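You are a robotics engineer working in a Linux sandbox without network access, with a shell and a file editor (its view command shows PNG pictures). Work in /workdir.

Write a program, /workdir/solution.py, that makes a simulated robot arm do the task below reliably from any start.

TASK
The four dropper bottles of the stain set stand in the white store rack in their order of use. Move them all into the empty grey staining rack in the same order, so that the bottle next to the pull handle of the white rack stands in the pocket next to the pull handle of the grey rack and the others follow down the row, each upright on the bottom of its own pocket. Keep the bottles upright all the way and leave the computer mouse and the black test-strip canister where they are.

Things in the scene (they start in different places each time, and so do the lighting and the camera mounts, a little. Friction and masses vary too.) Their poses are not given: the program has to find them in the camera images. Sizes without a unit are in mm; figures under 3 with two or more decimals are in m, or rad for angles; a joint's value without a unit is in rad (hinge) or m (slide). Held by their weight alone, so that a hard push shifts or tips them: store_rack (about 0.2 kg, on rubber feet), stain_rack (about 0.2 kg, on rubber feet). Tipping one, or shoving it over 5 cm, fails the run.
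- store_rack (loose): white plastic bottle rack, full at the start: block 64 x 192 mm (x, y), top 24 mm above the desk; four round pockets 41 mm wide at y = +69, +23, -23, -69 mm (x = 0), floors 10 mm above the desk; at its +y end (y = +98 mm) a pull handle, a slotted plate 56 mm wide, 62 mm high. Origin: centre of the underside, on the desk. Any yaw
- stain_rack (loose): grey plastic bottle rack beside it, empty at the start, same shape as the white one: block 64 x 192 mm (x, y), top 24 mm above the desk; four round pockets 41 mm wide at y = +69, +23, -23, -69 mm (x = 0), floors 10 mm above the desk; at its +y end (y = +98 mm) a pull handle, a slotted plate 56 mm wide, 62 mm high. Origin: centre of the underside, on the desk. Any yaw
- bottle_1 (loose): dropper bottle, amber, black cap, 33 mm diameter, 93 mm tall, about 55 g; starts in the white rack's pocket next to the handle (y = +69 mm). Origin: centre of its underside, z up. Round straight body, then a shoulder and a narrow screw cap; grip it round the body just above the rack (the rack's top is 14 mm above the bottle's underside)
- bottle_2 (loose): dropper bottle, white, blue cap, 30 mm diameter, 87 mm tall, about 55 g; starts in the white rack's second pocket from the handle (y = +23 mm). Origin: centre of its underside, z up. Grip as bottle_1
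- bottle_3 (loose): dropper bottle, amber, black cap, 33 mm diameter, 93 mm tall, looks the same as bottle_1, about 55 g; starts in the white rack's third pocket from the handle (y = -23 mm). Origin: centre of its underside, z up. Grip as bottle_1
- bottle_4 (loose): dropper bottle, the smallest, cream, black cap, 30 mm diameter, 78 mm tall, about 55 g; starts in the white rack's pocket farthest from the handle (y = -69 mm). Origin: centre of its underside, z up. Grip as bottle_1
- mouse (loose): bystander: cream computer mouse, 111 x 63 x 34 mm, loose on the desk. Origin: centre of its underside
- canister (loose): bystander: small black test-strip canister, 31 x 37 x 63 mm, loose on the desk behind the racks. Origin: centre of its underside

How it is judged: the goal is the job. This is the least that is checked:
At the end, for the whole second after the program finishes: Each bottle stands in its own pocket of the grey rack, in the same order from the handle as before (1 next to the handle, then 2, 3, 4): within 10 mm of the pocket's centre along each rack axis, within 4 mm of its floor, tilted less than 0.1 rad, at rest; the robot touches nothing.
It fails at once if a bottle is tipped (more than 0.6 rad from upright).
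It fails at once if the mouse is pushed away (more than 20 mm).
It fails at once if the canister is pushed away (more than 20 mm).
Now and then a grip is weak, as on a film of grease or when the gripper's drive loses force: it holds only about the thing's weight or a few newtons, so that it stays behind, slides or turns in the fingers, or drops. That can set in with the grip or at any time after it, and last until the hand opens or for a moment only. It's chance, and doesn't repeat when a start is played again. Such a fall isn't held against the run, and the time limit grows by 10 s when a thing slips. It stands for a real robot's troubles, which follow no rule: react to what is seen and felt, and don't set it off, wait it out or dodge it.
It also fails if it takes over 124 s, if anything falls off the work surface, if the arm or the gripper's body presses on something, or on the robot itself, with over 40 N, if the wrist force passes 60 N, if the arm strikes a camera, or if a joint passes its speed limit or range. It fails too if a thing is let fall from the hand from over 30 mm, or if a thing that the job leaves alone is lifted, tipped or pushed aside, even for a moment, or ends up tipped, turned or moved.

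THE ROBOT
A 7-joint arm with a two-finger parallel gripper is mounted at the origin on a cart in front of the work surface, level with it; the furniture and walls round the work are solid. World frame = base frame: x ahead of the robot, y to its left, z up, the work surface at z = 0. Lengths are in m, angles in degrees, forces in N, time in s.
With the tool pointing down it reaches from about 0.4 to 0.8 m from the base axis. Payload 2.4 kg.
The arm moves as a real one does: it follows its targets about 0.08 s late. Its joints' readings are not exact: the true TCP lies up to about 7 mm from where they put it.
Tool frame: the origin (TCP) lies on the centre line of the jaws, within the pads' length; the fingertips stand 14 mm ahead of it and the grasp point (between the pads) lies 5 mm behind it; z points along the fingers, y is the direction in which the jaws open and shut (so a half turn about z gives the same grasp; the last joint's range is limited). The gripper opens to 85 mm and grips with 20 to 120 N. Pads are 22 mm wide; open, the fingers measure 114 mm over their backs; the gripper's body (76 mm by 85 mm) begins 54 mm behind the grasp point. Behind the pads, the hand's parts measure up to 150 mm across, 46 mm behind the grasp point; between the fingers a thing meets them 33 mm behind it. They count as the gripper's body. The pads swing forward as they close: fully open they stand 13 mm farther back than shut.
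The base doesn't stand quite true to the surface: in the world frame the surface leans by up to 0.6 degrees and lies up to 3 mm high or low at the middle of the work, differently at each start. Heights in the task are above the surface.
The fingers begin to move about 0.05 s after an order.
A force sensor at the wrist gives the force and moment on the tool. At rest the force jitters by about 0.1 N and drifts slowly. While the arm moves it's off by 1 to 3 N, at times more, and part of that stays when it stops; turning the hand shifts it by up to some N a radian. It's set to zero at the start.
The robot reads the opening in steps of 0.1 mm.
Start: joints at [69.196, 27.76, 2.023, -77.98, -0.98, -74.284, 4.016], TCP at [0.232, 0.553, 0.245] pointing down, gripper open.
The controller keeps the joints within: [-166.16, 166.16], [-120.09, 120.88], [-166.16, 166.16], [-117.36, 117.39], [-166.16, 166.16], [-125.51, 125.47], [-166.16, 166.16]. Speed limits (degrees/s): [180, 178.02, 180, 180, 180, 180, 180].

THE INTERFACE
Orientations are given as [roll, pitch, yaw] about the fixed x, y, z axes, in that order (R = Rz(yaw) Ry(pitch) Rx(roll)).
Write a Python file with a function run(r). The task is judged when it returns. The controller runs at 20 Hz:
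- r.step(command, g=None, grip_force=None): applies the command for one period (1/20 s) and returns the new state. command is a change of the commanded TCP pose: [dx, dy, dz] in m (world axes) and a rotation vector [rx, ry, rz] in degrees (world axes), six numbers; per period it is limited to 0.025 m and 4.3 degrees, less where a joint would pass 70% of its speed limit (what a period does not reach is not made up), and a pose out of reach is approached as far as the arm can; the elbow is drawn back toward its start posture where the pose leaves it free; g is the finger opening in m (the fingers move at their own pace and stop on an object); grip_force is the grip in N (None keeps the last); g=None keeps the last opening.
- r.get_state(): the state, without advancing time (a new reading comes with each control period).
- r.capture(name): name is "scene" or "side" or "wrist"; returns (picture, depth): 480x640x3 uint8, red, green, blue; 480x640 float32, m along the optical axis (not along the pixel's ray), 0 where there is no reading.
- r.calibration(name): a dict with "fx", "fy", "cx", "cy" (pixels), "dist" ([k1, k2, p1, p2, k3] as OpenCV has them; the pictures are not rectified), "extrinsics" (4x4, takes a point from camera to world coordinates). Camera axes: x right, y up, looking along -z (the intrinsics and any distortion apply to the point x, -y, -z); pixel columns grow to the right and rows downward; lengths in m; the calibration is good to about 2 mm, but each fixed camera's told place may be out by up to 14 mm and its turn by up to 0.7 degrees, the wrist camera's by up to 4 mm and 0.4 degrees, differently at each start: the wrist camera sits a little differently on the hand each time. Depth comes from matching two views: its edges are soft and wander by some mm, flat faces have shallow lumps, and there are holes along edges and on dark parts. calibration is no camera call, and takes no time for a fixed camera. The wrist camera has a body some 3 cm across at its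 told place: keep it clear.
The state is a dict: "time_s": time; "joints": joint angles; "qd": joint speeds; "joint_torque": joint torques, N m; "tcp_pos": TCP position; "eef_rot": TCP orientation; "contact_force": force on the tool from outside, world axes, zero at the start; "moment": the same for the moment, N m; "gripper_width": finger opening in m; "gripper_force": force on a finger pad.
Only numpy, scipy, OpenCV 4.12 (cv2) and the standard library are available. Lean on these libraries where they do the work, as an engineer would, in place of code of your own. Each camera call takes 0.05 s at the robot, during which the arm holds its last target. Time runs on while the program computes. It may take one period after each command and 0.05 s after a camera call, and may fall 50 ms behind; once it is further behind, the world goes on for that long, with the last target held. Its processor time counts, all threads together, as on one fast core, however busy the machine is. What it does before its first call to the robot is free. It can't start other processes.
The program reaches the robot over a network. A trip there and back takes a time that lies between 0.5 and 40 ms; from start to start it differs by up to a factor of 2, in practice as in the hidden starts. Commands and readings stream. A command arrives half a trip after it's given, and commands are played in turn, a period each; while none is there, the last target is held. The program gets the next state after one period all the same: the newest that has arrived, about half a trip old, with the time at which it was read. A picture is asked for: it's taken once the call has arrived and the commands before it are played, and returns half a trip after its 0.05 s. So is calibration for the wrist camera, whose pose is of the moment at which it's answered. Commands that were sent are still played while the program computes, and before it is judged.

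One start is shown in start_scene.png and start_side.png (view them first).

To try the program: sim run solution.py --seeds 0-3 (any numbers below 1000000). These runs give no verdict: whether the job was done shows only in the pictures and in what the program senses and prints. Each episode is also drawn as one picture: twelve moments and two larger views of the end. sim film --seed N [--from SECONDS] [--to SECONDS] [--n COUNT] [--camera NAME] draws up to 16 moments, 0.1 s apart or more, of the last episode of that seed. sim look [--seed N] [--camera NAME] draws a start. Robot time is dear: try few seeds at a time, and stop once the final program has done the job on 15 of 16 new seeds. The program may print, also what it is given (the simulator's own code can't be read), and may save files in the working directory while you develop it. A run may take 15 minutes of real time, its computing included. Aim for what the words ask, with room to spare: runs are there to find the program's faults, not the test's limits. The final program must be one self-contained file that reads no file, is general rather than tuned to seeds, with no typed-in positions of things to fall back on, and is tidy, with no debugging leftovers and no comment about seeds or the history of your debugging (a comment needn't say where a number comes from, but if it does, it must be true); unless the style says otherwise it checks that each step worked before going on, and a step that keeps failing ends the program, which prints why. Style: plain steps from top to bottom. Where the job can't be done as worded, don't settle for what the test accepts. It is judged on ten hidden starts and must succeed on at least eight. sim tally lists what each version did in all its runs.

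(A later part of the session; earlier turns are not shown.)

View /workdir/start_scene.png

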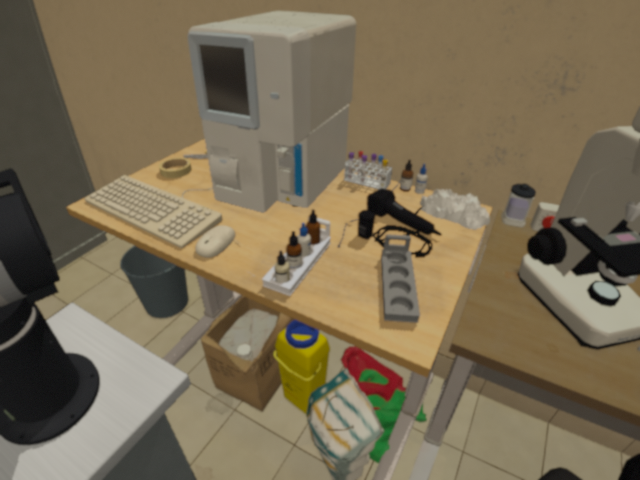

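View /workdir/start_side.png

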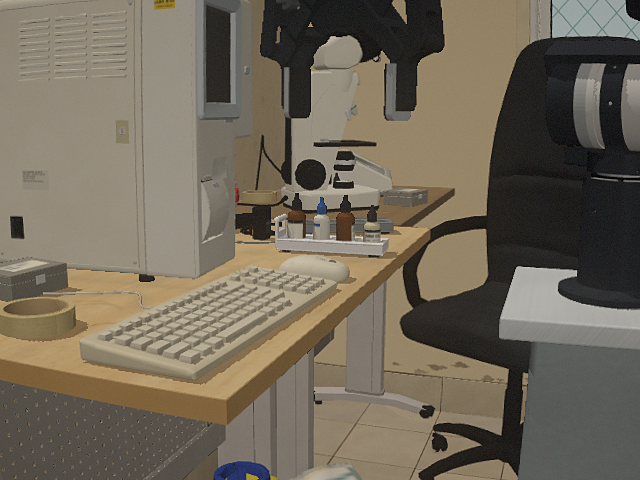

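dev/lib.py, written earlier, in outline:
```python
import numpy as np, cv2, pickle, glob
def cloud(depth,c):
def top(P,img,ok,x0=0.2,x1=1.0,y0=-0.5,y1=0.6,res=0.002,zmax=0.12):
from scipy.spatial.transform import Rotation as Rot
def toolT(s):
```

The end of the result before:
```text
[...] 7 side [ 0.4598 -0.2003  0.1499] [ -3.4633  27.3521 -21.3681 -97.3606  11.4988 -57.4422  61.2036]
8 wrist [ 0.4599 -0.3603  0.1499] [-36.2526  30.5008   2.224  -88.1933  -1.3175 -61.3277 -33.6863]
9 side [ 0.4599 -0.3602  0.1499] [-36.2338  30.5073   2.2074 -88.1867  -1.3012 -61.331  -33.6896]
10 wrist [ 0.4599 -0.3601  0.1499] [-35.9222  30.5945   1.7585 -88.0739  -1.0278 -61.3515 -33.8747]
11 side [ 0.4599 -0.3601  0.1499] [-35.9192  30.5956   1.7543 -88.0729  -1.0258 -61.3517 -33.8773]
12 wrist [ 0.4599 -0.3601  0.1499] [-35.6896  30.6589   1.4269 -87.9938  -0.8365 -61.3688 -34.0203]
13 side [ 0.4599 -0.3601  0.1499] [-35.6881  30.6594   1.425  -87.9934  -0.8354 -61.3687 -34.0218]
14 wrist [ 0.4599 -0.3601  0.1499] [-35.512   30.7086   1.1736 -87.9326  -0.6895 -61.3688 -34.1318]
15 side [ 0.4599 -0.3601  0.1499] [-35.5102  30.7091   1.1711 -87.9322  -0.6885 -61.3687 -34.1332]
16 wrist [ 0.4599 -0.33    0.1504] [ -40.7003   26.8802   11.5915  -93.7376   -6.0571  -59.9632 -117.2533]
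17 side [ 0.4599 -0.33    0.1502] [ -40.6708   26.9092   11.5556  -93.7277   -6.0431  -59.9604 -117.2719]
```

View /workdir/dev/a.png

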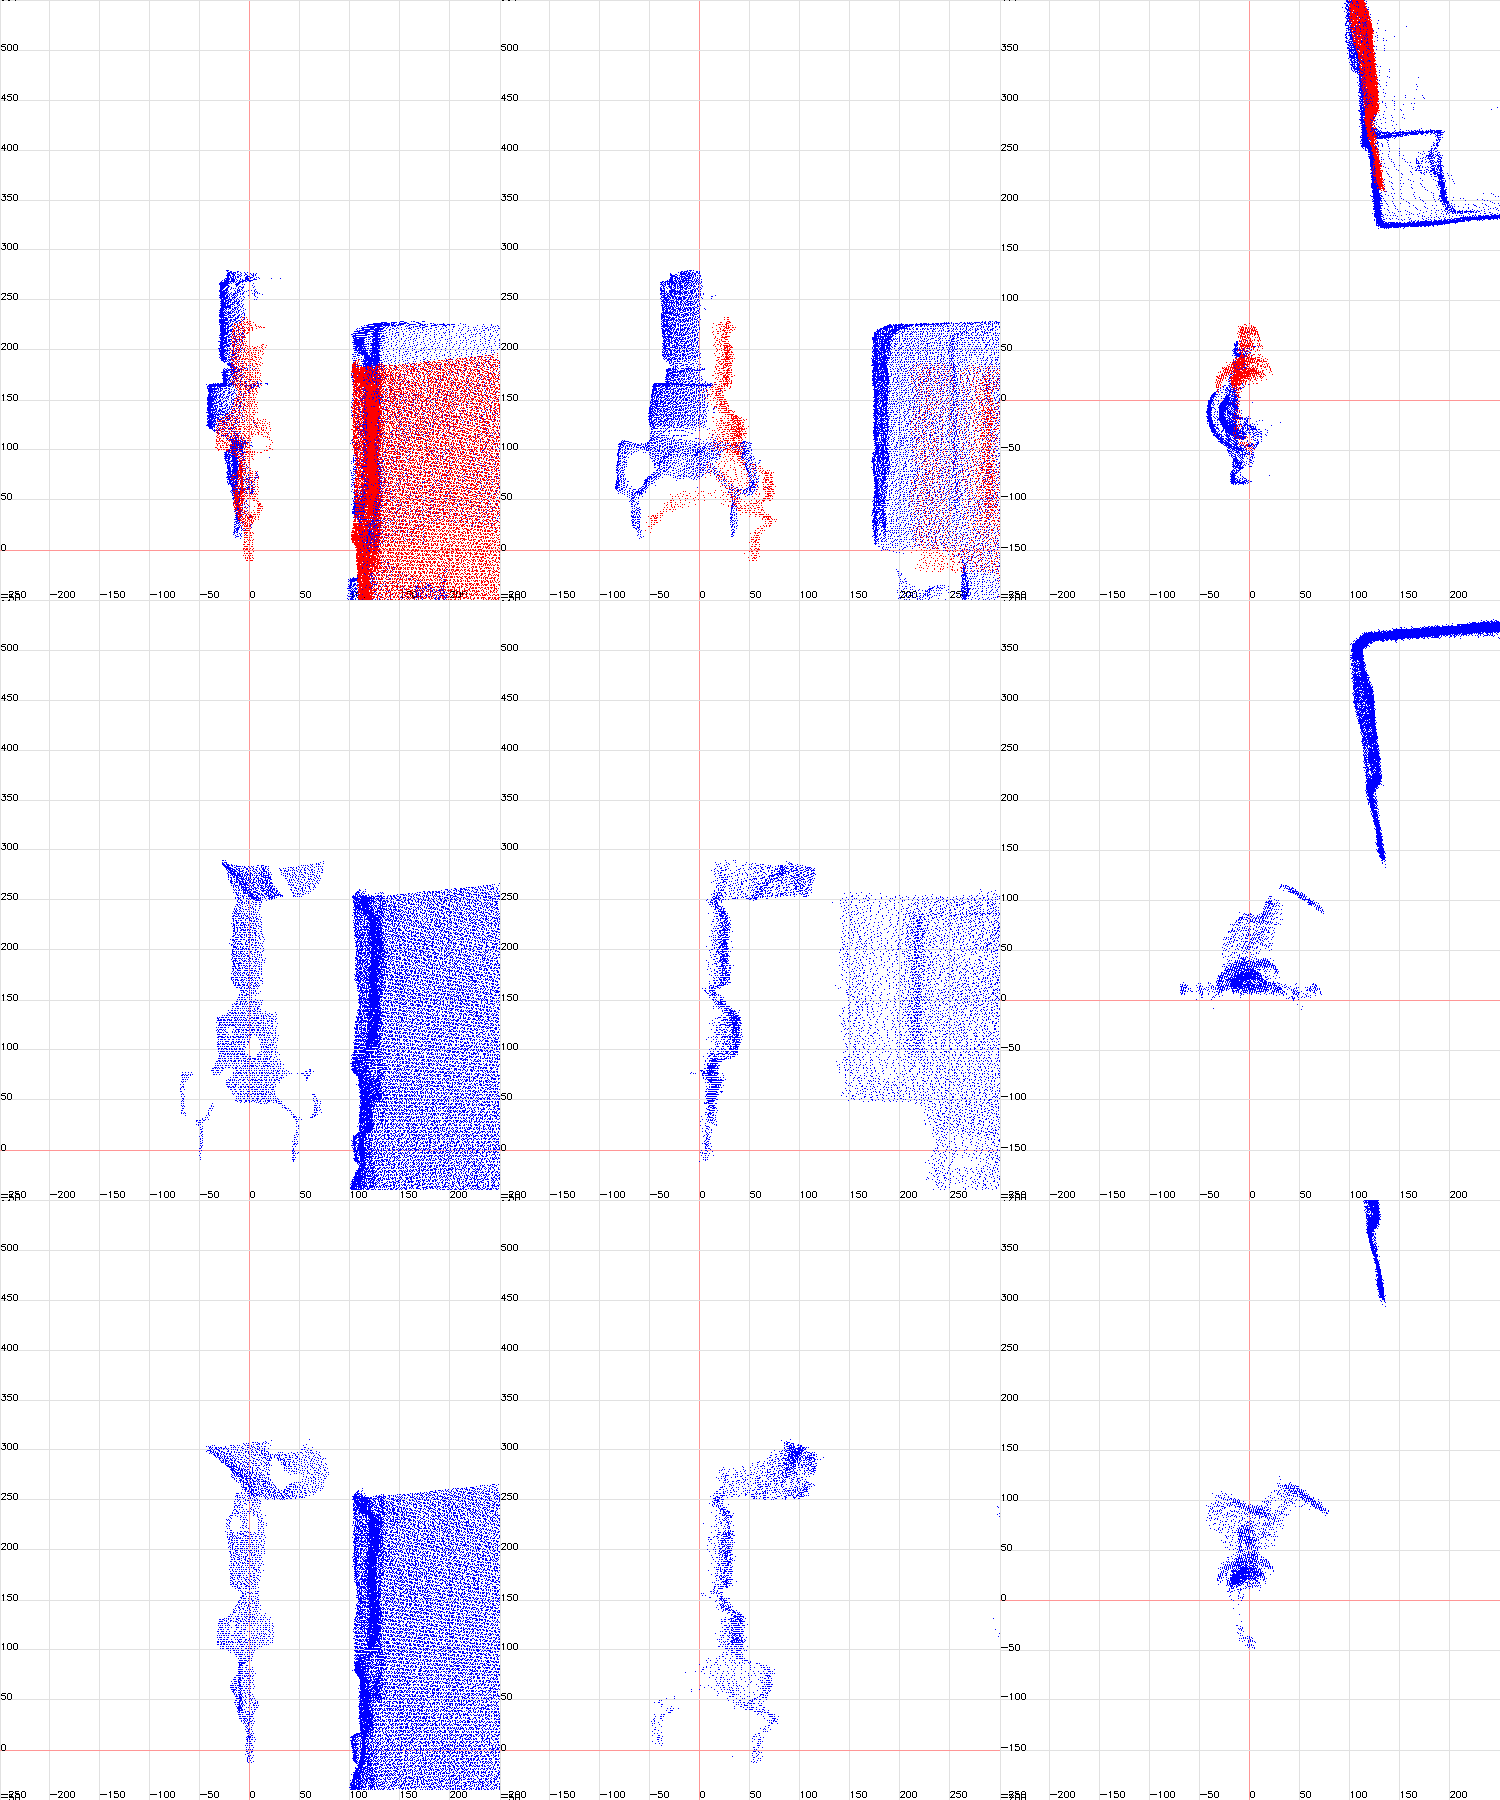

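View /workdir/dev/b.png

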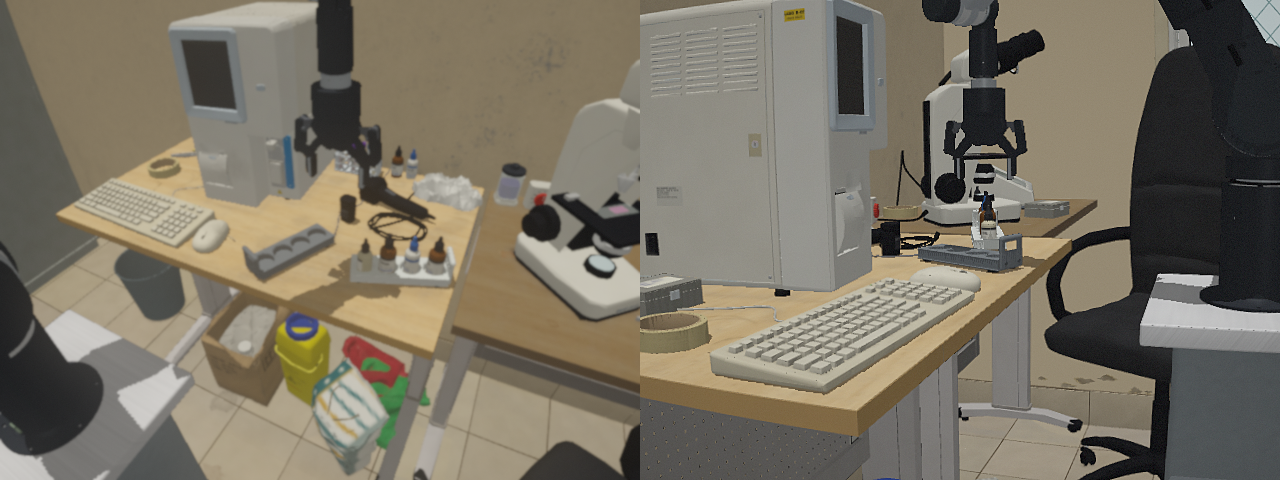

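```bash
cd /workdir; cat > dev/p2.py <<'E'
import numpy as np, pickle, time
from scipy.spatial.transform import Rotation as Rot
def run(r):
    np.set_printoptions(precision=4,suppress=True)
    log=[];shots=[]
    s=r.get_state();cur=[np.array(s['tcp_pos']),Rot.from_euler('xyz',s['eef_rot'],degrees=True)]
    def step(c,**k):
        s=r.step(c,**k);log.append((np.array(c),s));return s
    def move(p,yaw,tilt=0,v=0.3,w=70,settle=8):
        d=np.array(p)-cur[0];R=Rot.from_euler('xyz',[180,tilt,yaw],degrees=True)
        rv=(R*cur[1].inv()).as_rotvec(degrees=True);cur[:]=np.array(p),R
        n=int(max(np.linalg.norm(d)/v,np.linalg.norm(rv)/w,0.3)*1.5*20)
        u=np.diff((1-np.cos(np.linspace(0,np.pi,n+1)))/2)
        for a in u: s=step([*(d*a),*(rv*a)])
        for _ in range(settle): s=step([0]*6)
        print(round(s['time_s'],2),s['tcp_pos']-p,s['eef_rot'],s['joints'],s['contact_force'])
    def shot(n):
        im=r.capture(n);c=r.calibration(n);shots.append((n,im,c,r.get_state()))
    shot('scene');shot('side')
    move([0.38,0.25,0.2],35,settle=0)
    move([0.43,0.08,0.07],10);shot('scene');shot('side')
    move([0.43,0.0,0.16],-60,15,settle=0)
    move([0.43,-0.15,0.14],-140,15);shot('scene');shot('side')
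    move([0.27,-0.38,0.2],-90,-10,settle=0)
    move([0.25,-0.38,0.02],-50);shot('scene');shot('side')
    move([0.25,-0.38,0.2],-50,settle=0)
    move([0.5,-0.35,0.125],60,0);shot('scene');shot('side')
    pickle.dump((shots,log),open('/workdir/dev/p2.pkl','wb'))
E
sim run dev/p2.py --seeds 0; cd dev; cat > fk.py <<'E'
from lib import *
from scipy.optimize import least_squares
shots,log=pickle.load(open('p2.pkl','rb'))
S=[s for _,s in log]+[s for _,s in pickle.load(open(sorted(glob.glob('p1_*.pkl'))[0],'rb'))[1]]
Q=np.radians([s['joints'] for s in S]);T=np.array([toolT(s) for s in S])
import itertools
def rot(ax,q): return Rot.from_rotvec(np.outer(q,ax)).as_matrix()
def fkR(sg,Q):
    R=np.tile(np.eye(3),(len(Q),1,1));out=[]
    for i in range(7):
        R=R@rot(np.array([0,0,1.] if i%2==0 else [0,1.,0])*sg[i],Q[:,i]);out.append(R)
    return out
best=[]
for sg in itertools.product((1,-1),repeat=7):
    R=fkR(sg,Q[::10])[-1];E=R.transpose(0,2,1)@T[::10,:3,:3];best.append((E.std(0).sum(),sg,E.mean(0)))
best.sort(key=lambda x:x[0]);print(best[:2])
sg=best[0][1];Rs=fkR(sg,Q)
A=np.concatenate([np.tile(np.eye(3),(len(Q),1,1))]+Rs,2).reshape(-1,24)
x,res,rk,sv=np.linalg.lstsq(A,T[:,:3,3].ravel(),rcond=1e-6);print(x.reshape(8,3),rk,np.abs(A@x-T[:,:3,3].ravel()).max())
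E
python3 fk.py
```

```text
seed 0: ran (15.24 s)
  peaks (forces smoothed over 0.04 s; joint_speed as a share of its limit): {'wrist_N': 1.16, 'joint_speed': 0.49}
  printed:
    1.85 [-0.0011  0.0027  0.0014] [179.9845  -0.1001  35.2352] [  49.9737   15.8368  -14.1465 -103.0747    4.3321  -61.5145   -0.9192] [ 1.2042 -0.7228 -0.2851]
    3.3 [-0.0004  0.      0.0007] [179.9911  -0.0486   9.9718] [  31.0741   27.4753  -19.7515 -111.5796   13.1838  -43.0563   -6.2381] [ 1.2222 -0.8439 -0.0833]
    4.97 [ 0.0006 -0.0001  0.0003] [-179.8008   14.5774  -59.1917] [ 17.3131  26.1208 -27.5663 -99.583   24.8986 -68.5509  38.9083] [ 0.85   -2.9441 -0.0997]
    7.07 [0.0001 0.0003 0.0007] [ 179.965    14.8739 -140.0438] [   3.7568   24.505   -34.3525 -106.7734   35.4026  -52.2315   90.5897] [-1.3004 -2.6229 -0.3293]
    8.64 [0.0016 0.0031 0.0006] [-179.826    -9.7671  -90.973 ] [ -16.5913   18.5998  -34.1608 -105.1557    4.9417  -51.9691   39.5254] [-0.3718 -4.213   0.2549]
    9.94 [0.0005 0.0005 0.0011] [-179.9789   -0.1186  -49.9436] [ -41.7905   32.7425  -13.1931 -111.3819   11.87    -37.0444  -12.475 ] [ 1.0054 -2.472   0.1171]
    11.01 [ 0.0003 -0.0001 -0.0037] [-179.9482   -0.4073  -50.0407] [ -37.8393   16.7913  -17.2886 -103.1107    5.7539  -60.537    -7.1592] [ 0.9265 -2.7708  0.9041]
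    13.76 [0.0002 0.0003 0.0011] [179.9824  -0.0866  60.0273] [-38.5301  33.7193   9.9296 -86.4197  -6.2215 -60.3876 -87.1561] [ 0.1649 -0.0182 -0.0291]
seed 0 drawn, picture: /workdir/pics/film_27_0.png
1 run
[(np.float64(3.521795387541017e-15), (1, 1, 1, -1, 1, -1, 1), array([[-1.    , -0.0006,  0.    ],
       [ 0.0006, -1.    ,  0.    ],
       [ 0.    ,  0.    ,  1.    ]])), (np.float64(0.45833216243888936), (1, -1, 1, 1, 1, 1, 1), array([[-0.9835, -0.0002,  0.0497],
       [ 0.001 , -0.9998,  0.0047],
       [ 0.0497,  0.0047,  0.9834]]))]
[[-0.      0.      0.1338]
 [-0.      0.0382  0.1338]
 [ 0.      0.0382  0.2199]
 [-0.     -0.0322  0.2199]
 [-0.     -0.0322  0.2033]
 [ 0.     -0.0231  0.2033]
 [ 0.     -0.0231  0.1502]
 [-0.     -0.      0.1502]] 17 1.4155343563970746e-15
```

```bash
cd /workdir/dev; cat >> lib.py <<'E'
SG=(1,1,1,-1,1,-1,1)
OFF=np.array([[0,0,0.2676],[0,0.0764,0.2199],[0,0,0.2199],[0,-0.0644,0.2033],[0,0,0.2033],[0,-0.0462,0.1502],[0,0,0.1502]])
def frames(q):
    q=np.radians(q);R=np.eye(3);p=np.zeros(3);out=[]
    for i in range(7):
        R=R@Rot.from_rotvec(np.array([0,0,1.] if i%2==0 else [0,1.,0])*SG[i]*q[i]).as_matrix();out.append((R,p.copy()));p=p+R@OFF[i]
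    return out,p
def pts(sh,th=0.025):
    n,(img,dep),c,s=sh;P=cloud(dep,c)
    g=cv2.morphologyEx(np.where(dep>0,dep,cv2.medianBlur(dep,5)),cv2.MORPH_GRADIENT,np.ones((3,3)))
    return P[(dep>0)&(g<th)]
E
cat > v5.py <<'E'
from lib import *
shots,log=pickle.load(open('p2.pkl','rb'))
rows=[]
for link in (4,5):
  ims=[None]*3
  for sh in shots[2:]:
    F,t=frames(sh[3]['joints']);
    if link==4: print(t-sh[3]['tcp_pos'],F[5][1]-t)
    p=pts(sh);p=p[~((p[:,0]>0.55)&(p[:,1]>-0.13))]
    R=F[link][0];p=(p-F[5][1])@R;p=p[np.linalg.norm(p,axis=1)<0.25]
    col=(255,0,0) if sh[0]=='scene' else (0,0,255)
    for i,ax in enumerate(([0,2],[1,2],[0,1])):
        q=p if i<2 else p[abs(p[:,2])<0.07]
        ims[i]=scatter(q[:,ax]*([1,-1] if i<2 else 1),((-0.2,0.2),(-0.2,0.2)),(600,600),col,0.02,ims[i])
  rows.append(np.hstack(ims))
cv2.imwrite('a.png',np.vstack(rows))
cv2.imwrite('b.png',np.vstack([np.hstack([shots[k][1][0][...,::-1] for k in ks]) for ks in ((2,4,6),(3,5,7))]))
E
python3 v5.py
```

View /workdir/dev/a.png

View /workdir/dev/b.png

```text
[-0.      0.0001 -0.0001] [-0.0033  0.0461  0.3004]
[-0.      0.0001 -0.0001] [-0.0033  0.0461  0.3004]
[ 0.0001  0.0001 -0.0001] [-0.0252 -0.0206  0.3022]
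[ 0.0001  0.0001 -0.0001] [-0.0253 -0.0206  0.3022]
[ 0.0001  0.0001 -0.0001] [0.0405 0.0218 0.3004]
[ 0.0001  0.0001 -0.0001] [0.0405 0.0218 0.3004]
[ 0.      0.0001 -0.0001] [0.0209 0.0407 0.3005]
[ 0.      0.0001 -0.0001] [0.021  0.0407 0.3005]
```

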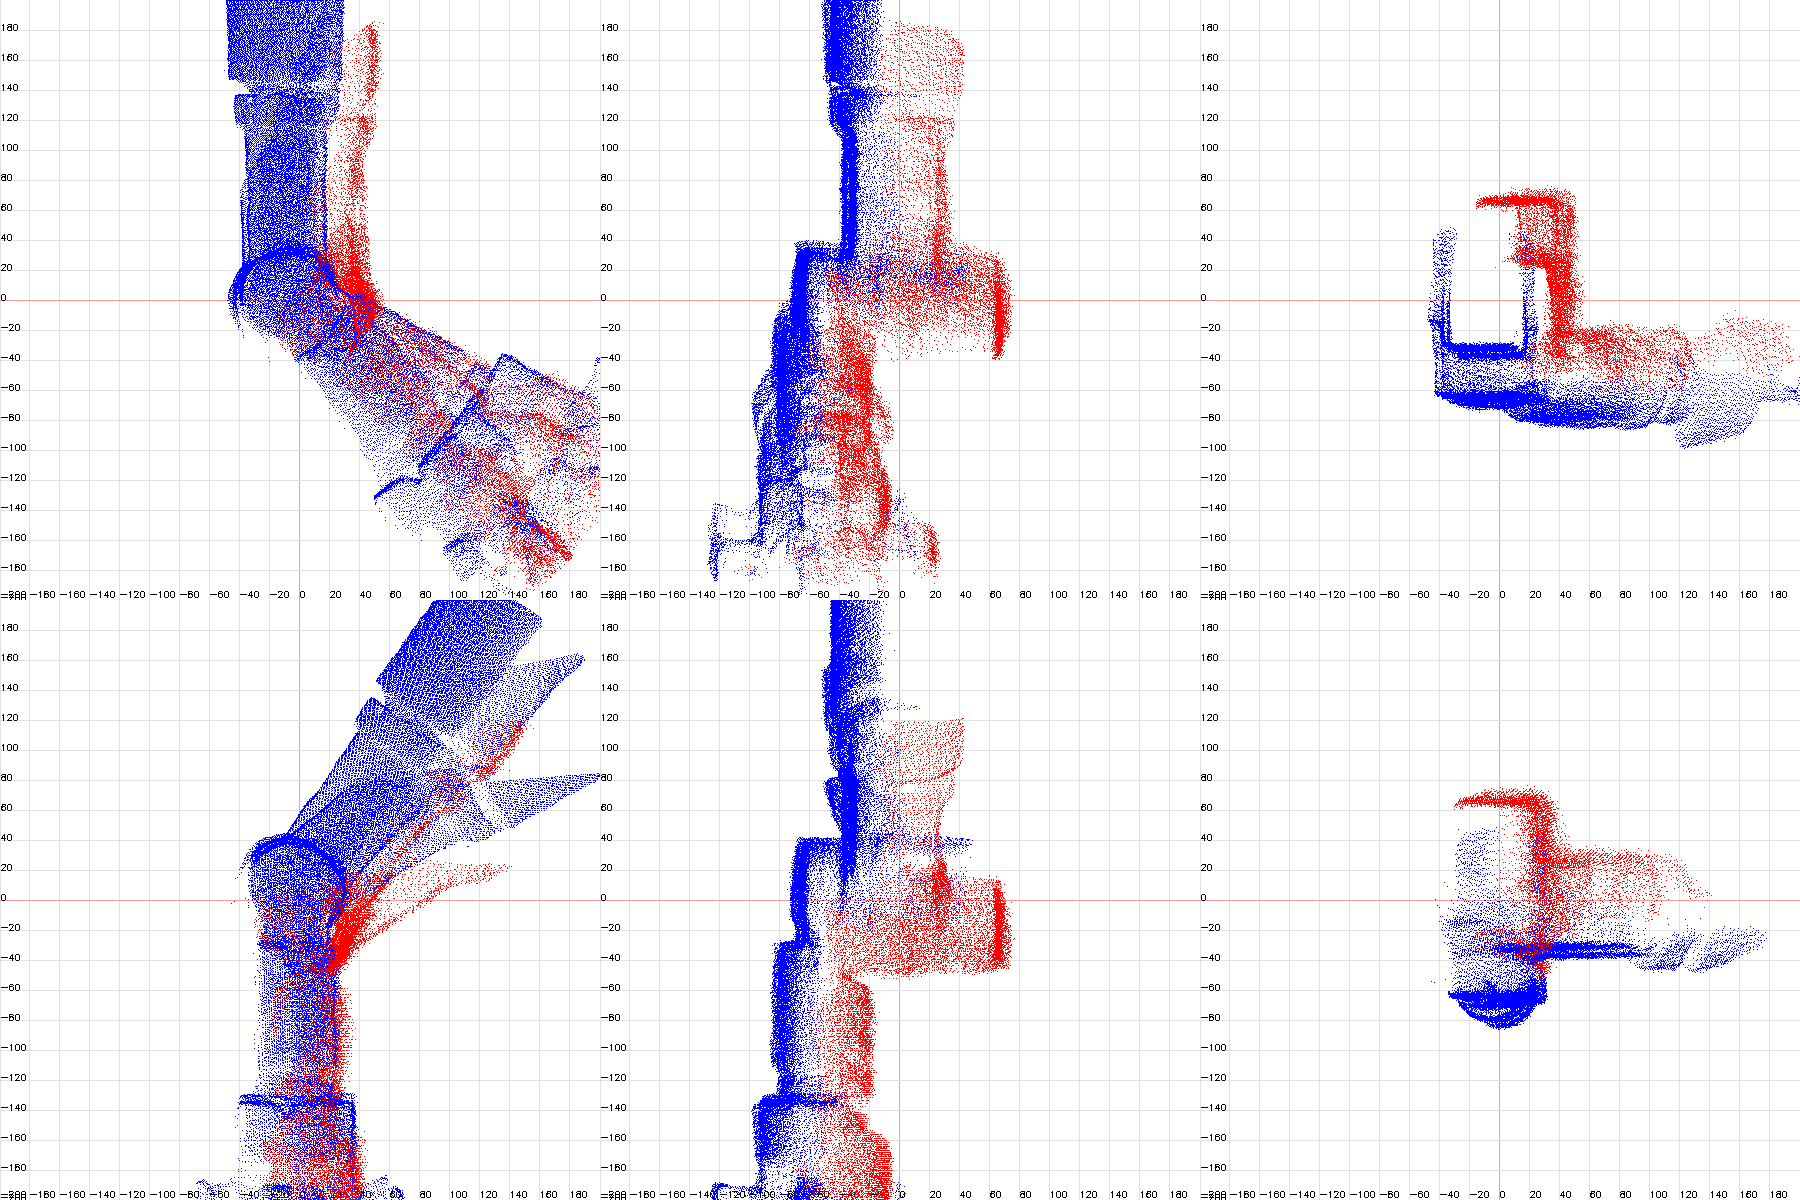

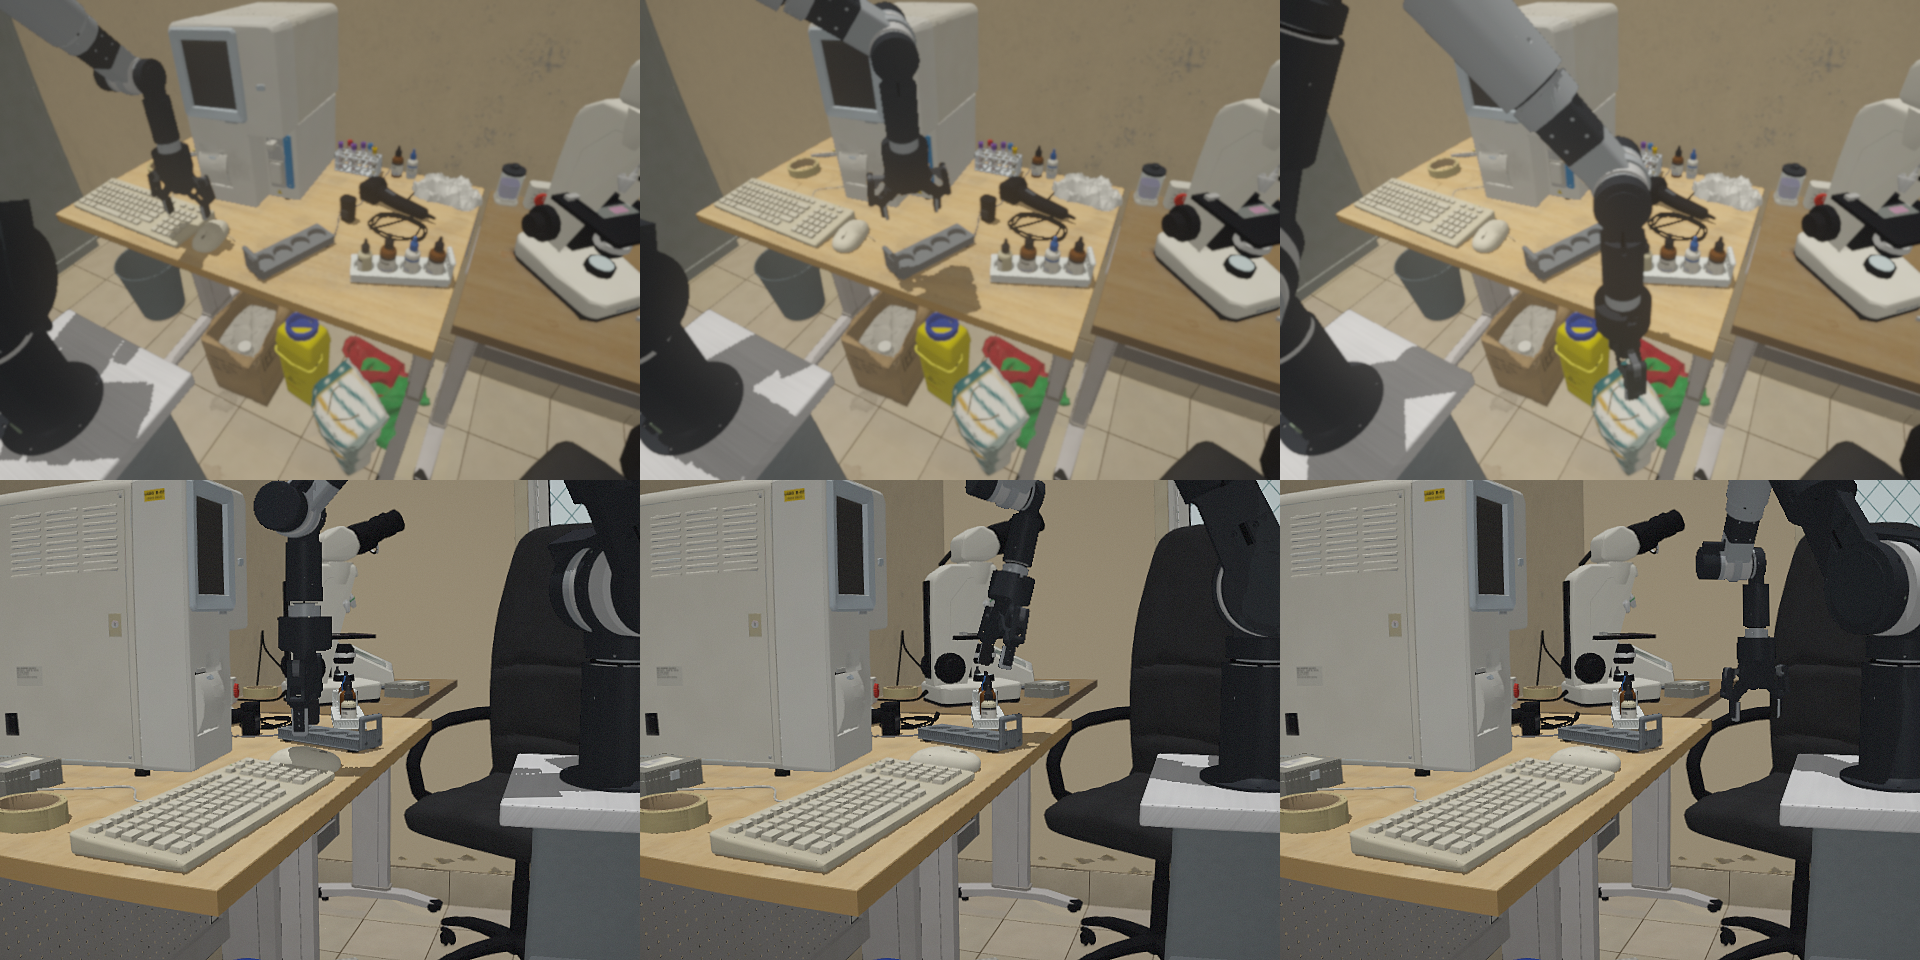

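```bash
cd /workdir/dev; cat > v6.py <<'E'
from lib import *
out=[];ims=[None]*3
for i,f in enumerate(sorted(glob.glob('p0_*.pkl'))):
    d=pickle.load(open(f,'rb'));(img,dep),c=d['wrist'];s=d['s']
    X=np.linalg.inv(toolT(s))@c['extrinsics'];P=cloud(dep,dict(c,extrinsics=X))
    p=P[(dep>0)&(P[...,2]<0.0)]*1000
    x,y,z=p.T
    face=(z>-32)&(z<-8)&(x>-6)&(x<5)
    yr=np.median(y[face&(y>35)&(y<50)]);yl=np.median(y[face&(y<-35)&(y>-50)])
    y0=(yr+yl)/2;ay=abs(y-y0)
    e=(z>-32)&(z<-8)&(ay>44.5)&(ay<48)
    x0=np.median(x[e]);xr=np.median(x[e&(y>0)]);xl=np.median(x[e&(y<0)])
    t=(ay>55)&(ay<59)&(x-x0>-17)&(x-x0<-7)&(z>-65)&(z<-45)
    z0=np.median(z[t]);zr=np.median(z[t&(y>0)]);zl=np.median(z[t&(y<0)])
    u=(ay>43.5)&(ay<46)&(x-x0>-17)&(x-x0<-4)&(z>-45)&(z<-30)
    out.append([y0,yr-yl,x0,xr-xl,z0,zr-zl,np.median(z[u])-z0,face.sum(),e.sum(),t.sum()])
    q=(p-[x0-11,y0,z0+55])/1000
    if i<6:
      ims[0]=scatter(q[:,[1,2]]*[1,-1],((-0.08,0.08),(-0.02,0.08)),(1280,800),None,0.01,ims[0])
      ims[1]=scatter(q[:,[0,2]]*[1,-1],((-0.03,0.03),(-0.02,0.08)),(480,800),None,0.01,ims[1])
out=np.array(out);np.set_printoptions(precision=2);print(out);print(out.mean(0));print(out.std(0))
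cv2.imwrite('a.png',np.hstack(ims[:2]))
# housing direction
S=[s for _,s in pickle.load(open('p2.pkl','rb'))[1]]+[s for _,s in pickle.load(open(sorted(glob.glob('p1_*.pkl'))[0],'rb'))[1]]
for s in S[::14]:
    F,t=frames(s['joints']);fa=F[4][0][:,2];w=t-toolT(s)[:3,2]*0.3
    az=np.degrees(np.arctan2(w[1],w[0]));print(np.array([az,np.hypot(*w[:2]),s['eef_rot'][2]-az,s['eef_rot'][1],np.degrees(np.arctan2(fa[1],fa[0]))-az,np.degrees(np.arcsin(fa[2])),s['joints'][6]+s['eef_rot'][2]-az]))
E
python3 v6.py
```

View /workdir/dev/a.png

```text
[[  -3.23   85.45    9.15    0.07  -53.58    0.22   15.59 1539.    737.    791.  ]
 [   0.78   85.32    8.51    0.12  -54.17    0.8    15.54 1556.    765.    861.  ]
 [  -0.4    85.87   10.75    0.16  -54.37    0.43   15.89 1197.    738.    753.  ]
 [  -0.15   85.11    7.78   -0.14  -52.88   -0.55   14.91 1774.    731.    842.  ]
 [   0.36   85.58   13.1    -0.14  -50.87   -0.09   15.3  1134.    724.    790.  ]
 [   0.68   85.58   10.61    0.4   -55.88    0.21   15.05 1257.    735.    802.  ]
 [  -0.43   85.63   11.22    0.45  -49.65    0.11   15.63 1140.    724.    728.  ]
 [  -1.74   85.55   10.66    0.34  -53.86   -0.18   15.31 1311.    740.    890.  ]
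 [  -3.     85.84    8.03   -0.01  -50.53    0.52   15.45 1656.    763.    773.  ]
 [   0.31   85.6     7.41    0.07  -51.74   -0.72   15.16 1761.    769.    790.  ]
 [  -1.99   85.6     9.61   -0.38  -53.83   -0.44   15.24 1338.    753.    803.  ]
 [   0.88   85.34   10.78   -0.1   -54.21   -0.09   14.87 1318.    763.    886.  ]
 [  -0.77   85.74   11.86   -0.14  -55.29    0.31   15.79 1307.    721.    816.  ]
 [   1.32   85.33   10.58    0.04  -54.89   -0.43   14.68 1268.    744.    869.  ]
 [   0.34   85.5     8.85    0.21  -53.58    0.43   15.7  1629.    762.    720.  ]
 [  -4.14   85.2    11.54   -0.26  -55.64    0.32   15.56 1183.    695.    826.  ]
 [  -1.27   85.46    8.6     0.15  -55.19   -0.19   15.16 1690.    705.    769.  ]
 [  -1.33   85.44   13.     -0.26  -55.37   -0.33   15.26 1142.    712.    913.  ]
 [   0.12   85.47    8.23   -0.11  -55.65   -0.02   14.76 1745.    772.    859.  ]
 [  -2.58   85.23    9.45   -0.34  -52.86   -0.12   14.96 1363.    745.    821.  ]
 [  -0.31   85.35   11.      0.07  -54.54    0.46   15.56 1234.    718.    815.  ]
 [  -0.62   85.52   12.03    0.14  -54.     -0.48   15.34 1268.    723.    865.  ]
 [  -0.13   85.66    9.04    0.46  -51.47    0.03   15.49 1440.    764.    782.  ]
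 [  -0.34   85.53    9.7    -0.05  -56.24   -0.38   14.94 1329.    732.    828.  ]]
[  -0.73   85.5    10.06    0.03  -53.76   -0.01   15.3  1399.12  738.96  816.33]
[  1.39   0.18   1.58   0.23   1.76   0.39   0.33 208.78  21.07  49.29]
[ 67.28   0.6   -0.01   0.11   3.98 -15.83   4.01]
[ 58.64   0.54  -1.61  -0.     2.5  -21.21   2.55]
[ 37.57   0.46   0.65  -0.07   0.8  -27.65   0.85]
[ 28.03   0.44   0.87  -0.25  -0.42 -33.28  -0.43]
[ 10.52   0.44  -0.61   0.01  -6.89 -46.92  -6.81]
[  9.12   0.44  -5.68   1.19  -7.16 -45.16  -7.88]
[ -3.06   0.47 -38.87  11.2   -8.36 -35.16 -12.29]
[ -8.85   0.47 -53.85  14.9   -6.29 -32.52 -11.7 ]
[-20.63   0.44 -82.75  14.88  -7.71 -34.64 -16.55]
[ -28.04    0.42 -110.97   14.96  -10.36  -35.92  -21.47]
[ -29.33    0.42 -107.98   13.63   -9.47  -35.9   -19.5 ]
[-43.66   0.43 -60.59  -2.98  -6.45 -31.28  -5.7 ]
[-51.35   0.43 -33.55  -9.21  -5.15 -32.63  -1.51]
[-56.63   0.45   6.42   0.02  -5.86 -52.91  -5.84]
[-56.62   0.45   6.58   0.11  -4.53 -47.19  -4.49]
[-56.48   0.45   7.02  -0.24  -0.19 -28.33  -0.18]
[-49.77   0.49  28.27   0.02   1.44 -30.09   1.45]
[-39.99   0.56  68.01  -0.09   5.65 -30.92   5.62]
[-35.27   0.61  93.95  -0.16   8.47 -29.79   8.42]
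[ 66.95   0.6   -0.18   0.1    3.9  -16.13   3.92]
[ 52.09   0.49  -2.47   0.03   2.07 -21.08   2.11]
[ 34.91   0.44   0.13   0.02   1.84 -22.56   1.88]
[ 16.64   0.4   -0.36  -0.03   2.15 -23.21   2.21]
[ -1.04   0.41   0.75  -0.03   0.47 -23.18   0.5 ]
[-21.54   0.48  21.19  -0.    -3.6  -23.25  -3.55]
[-30.42   0.54  30.13  -0.    -3.49 -21.79  -3.46]
[-29.66   0.53  17.46  -0.03  -2.75 -23.37  -2.7 ]
[-26.05   0.51 -33.49  -0.05  -5.44 -28.68  -5.41]
[-23.61   0.5  -66.18   0.    -6.77 -32.23  -6.73]
[-24.2    0.5  -61.91   0.03  -4.3  -32.67  -4.27]
[-31.34   0.54 -13.82  -0.09   0.4  -31.37   0.43]
[-37.56   0.58  33.51  -0.08   4.18 -28.99   4.22]
[-38.04   0.58  38.05   0.01   4.31 -28.67   4.35]
[-38.05   0.58  38.05   0.     4.12 -28.65   4.16]
[-38.05   0.58  38.05   0.01   3.98 -28.64   4.02]
[-38.05   0.58  38.29   0.01   3.87 -28.63   3.91]
[-37.23   0.58  67.51   0.02   6.18 -29.19   6.2 ]
[-35.95   0.57 113.82  -0.09   9.09 -29.87   9.09]
[-35.65   0.57 125.65   0.03   8.61 -30.02   8.66]
```

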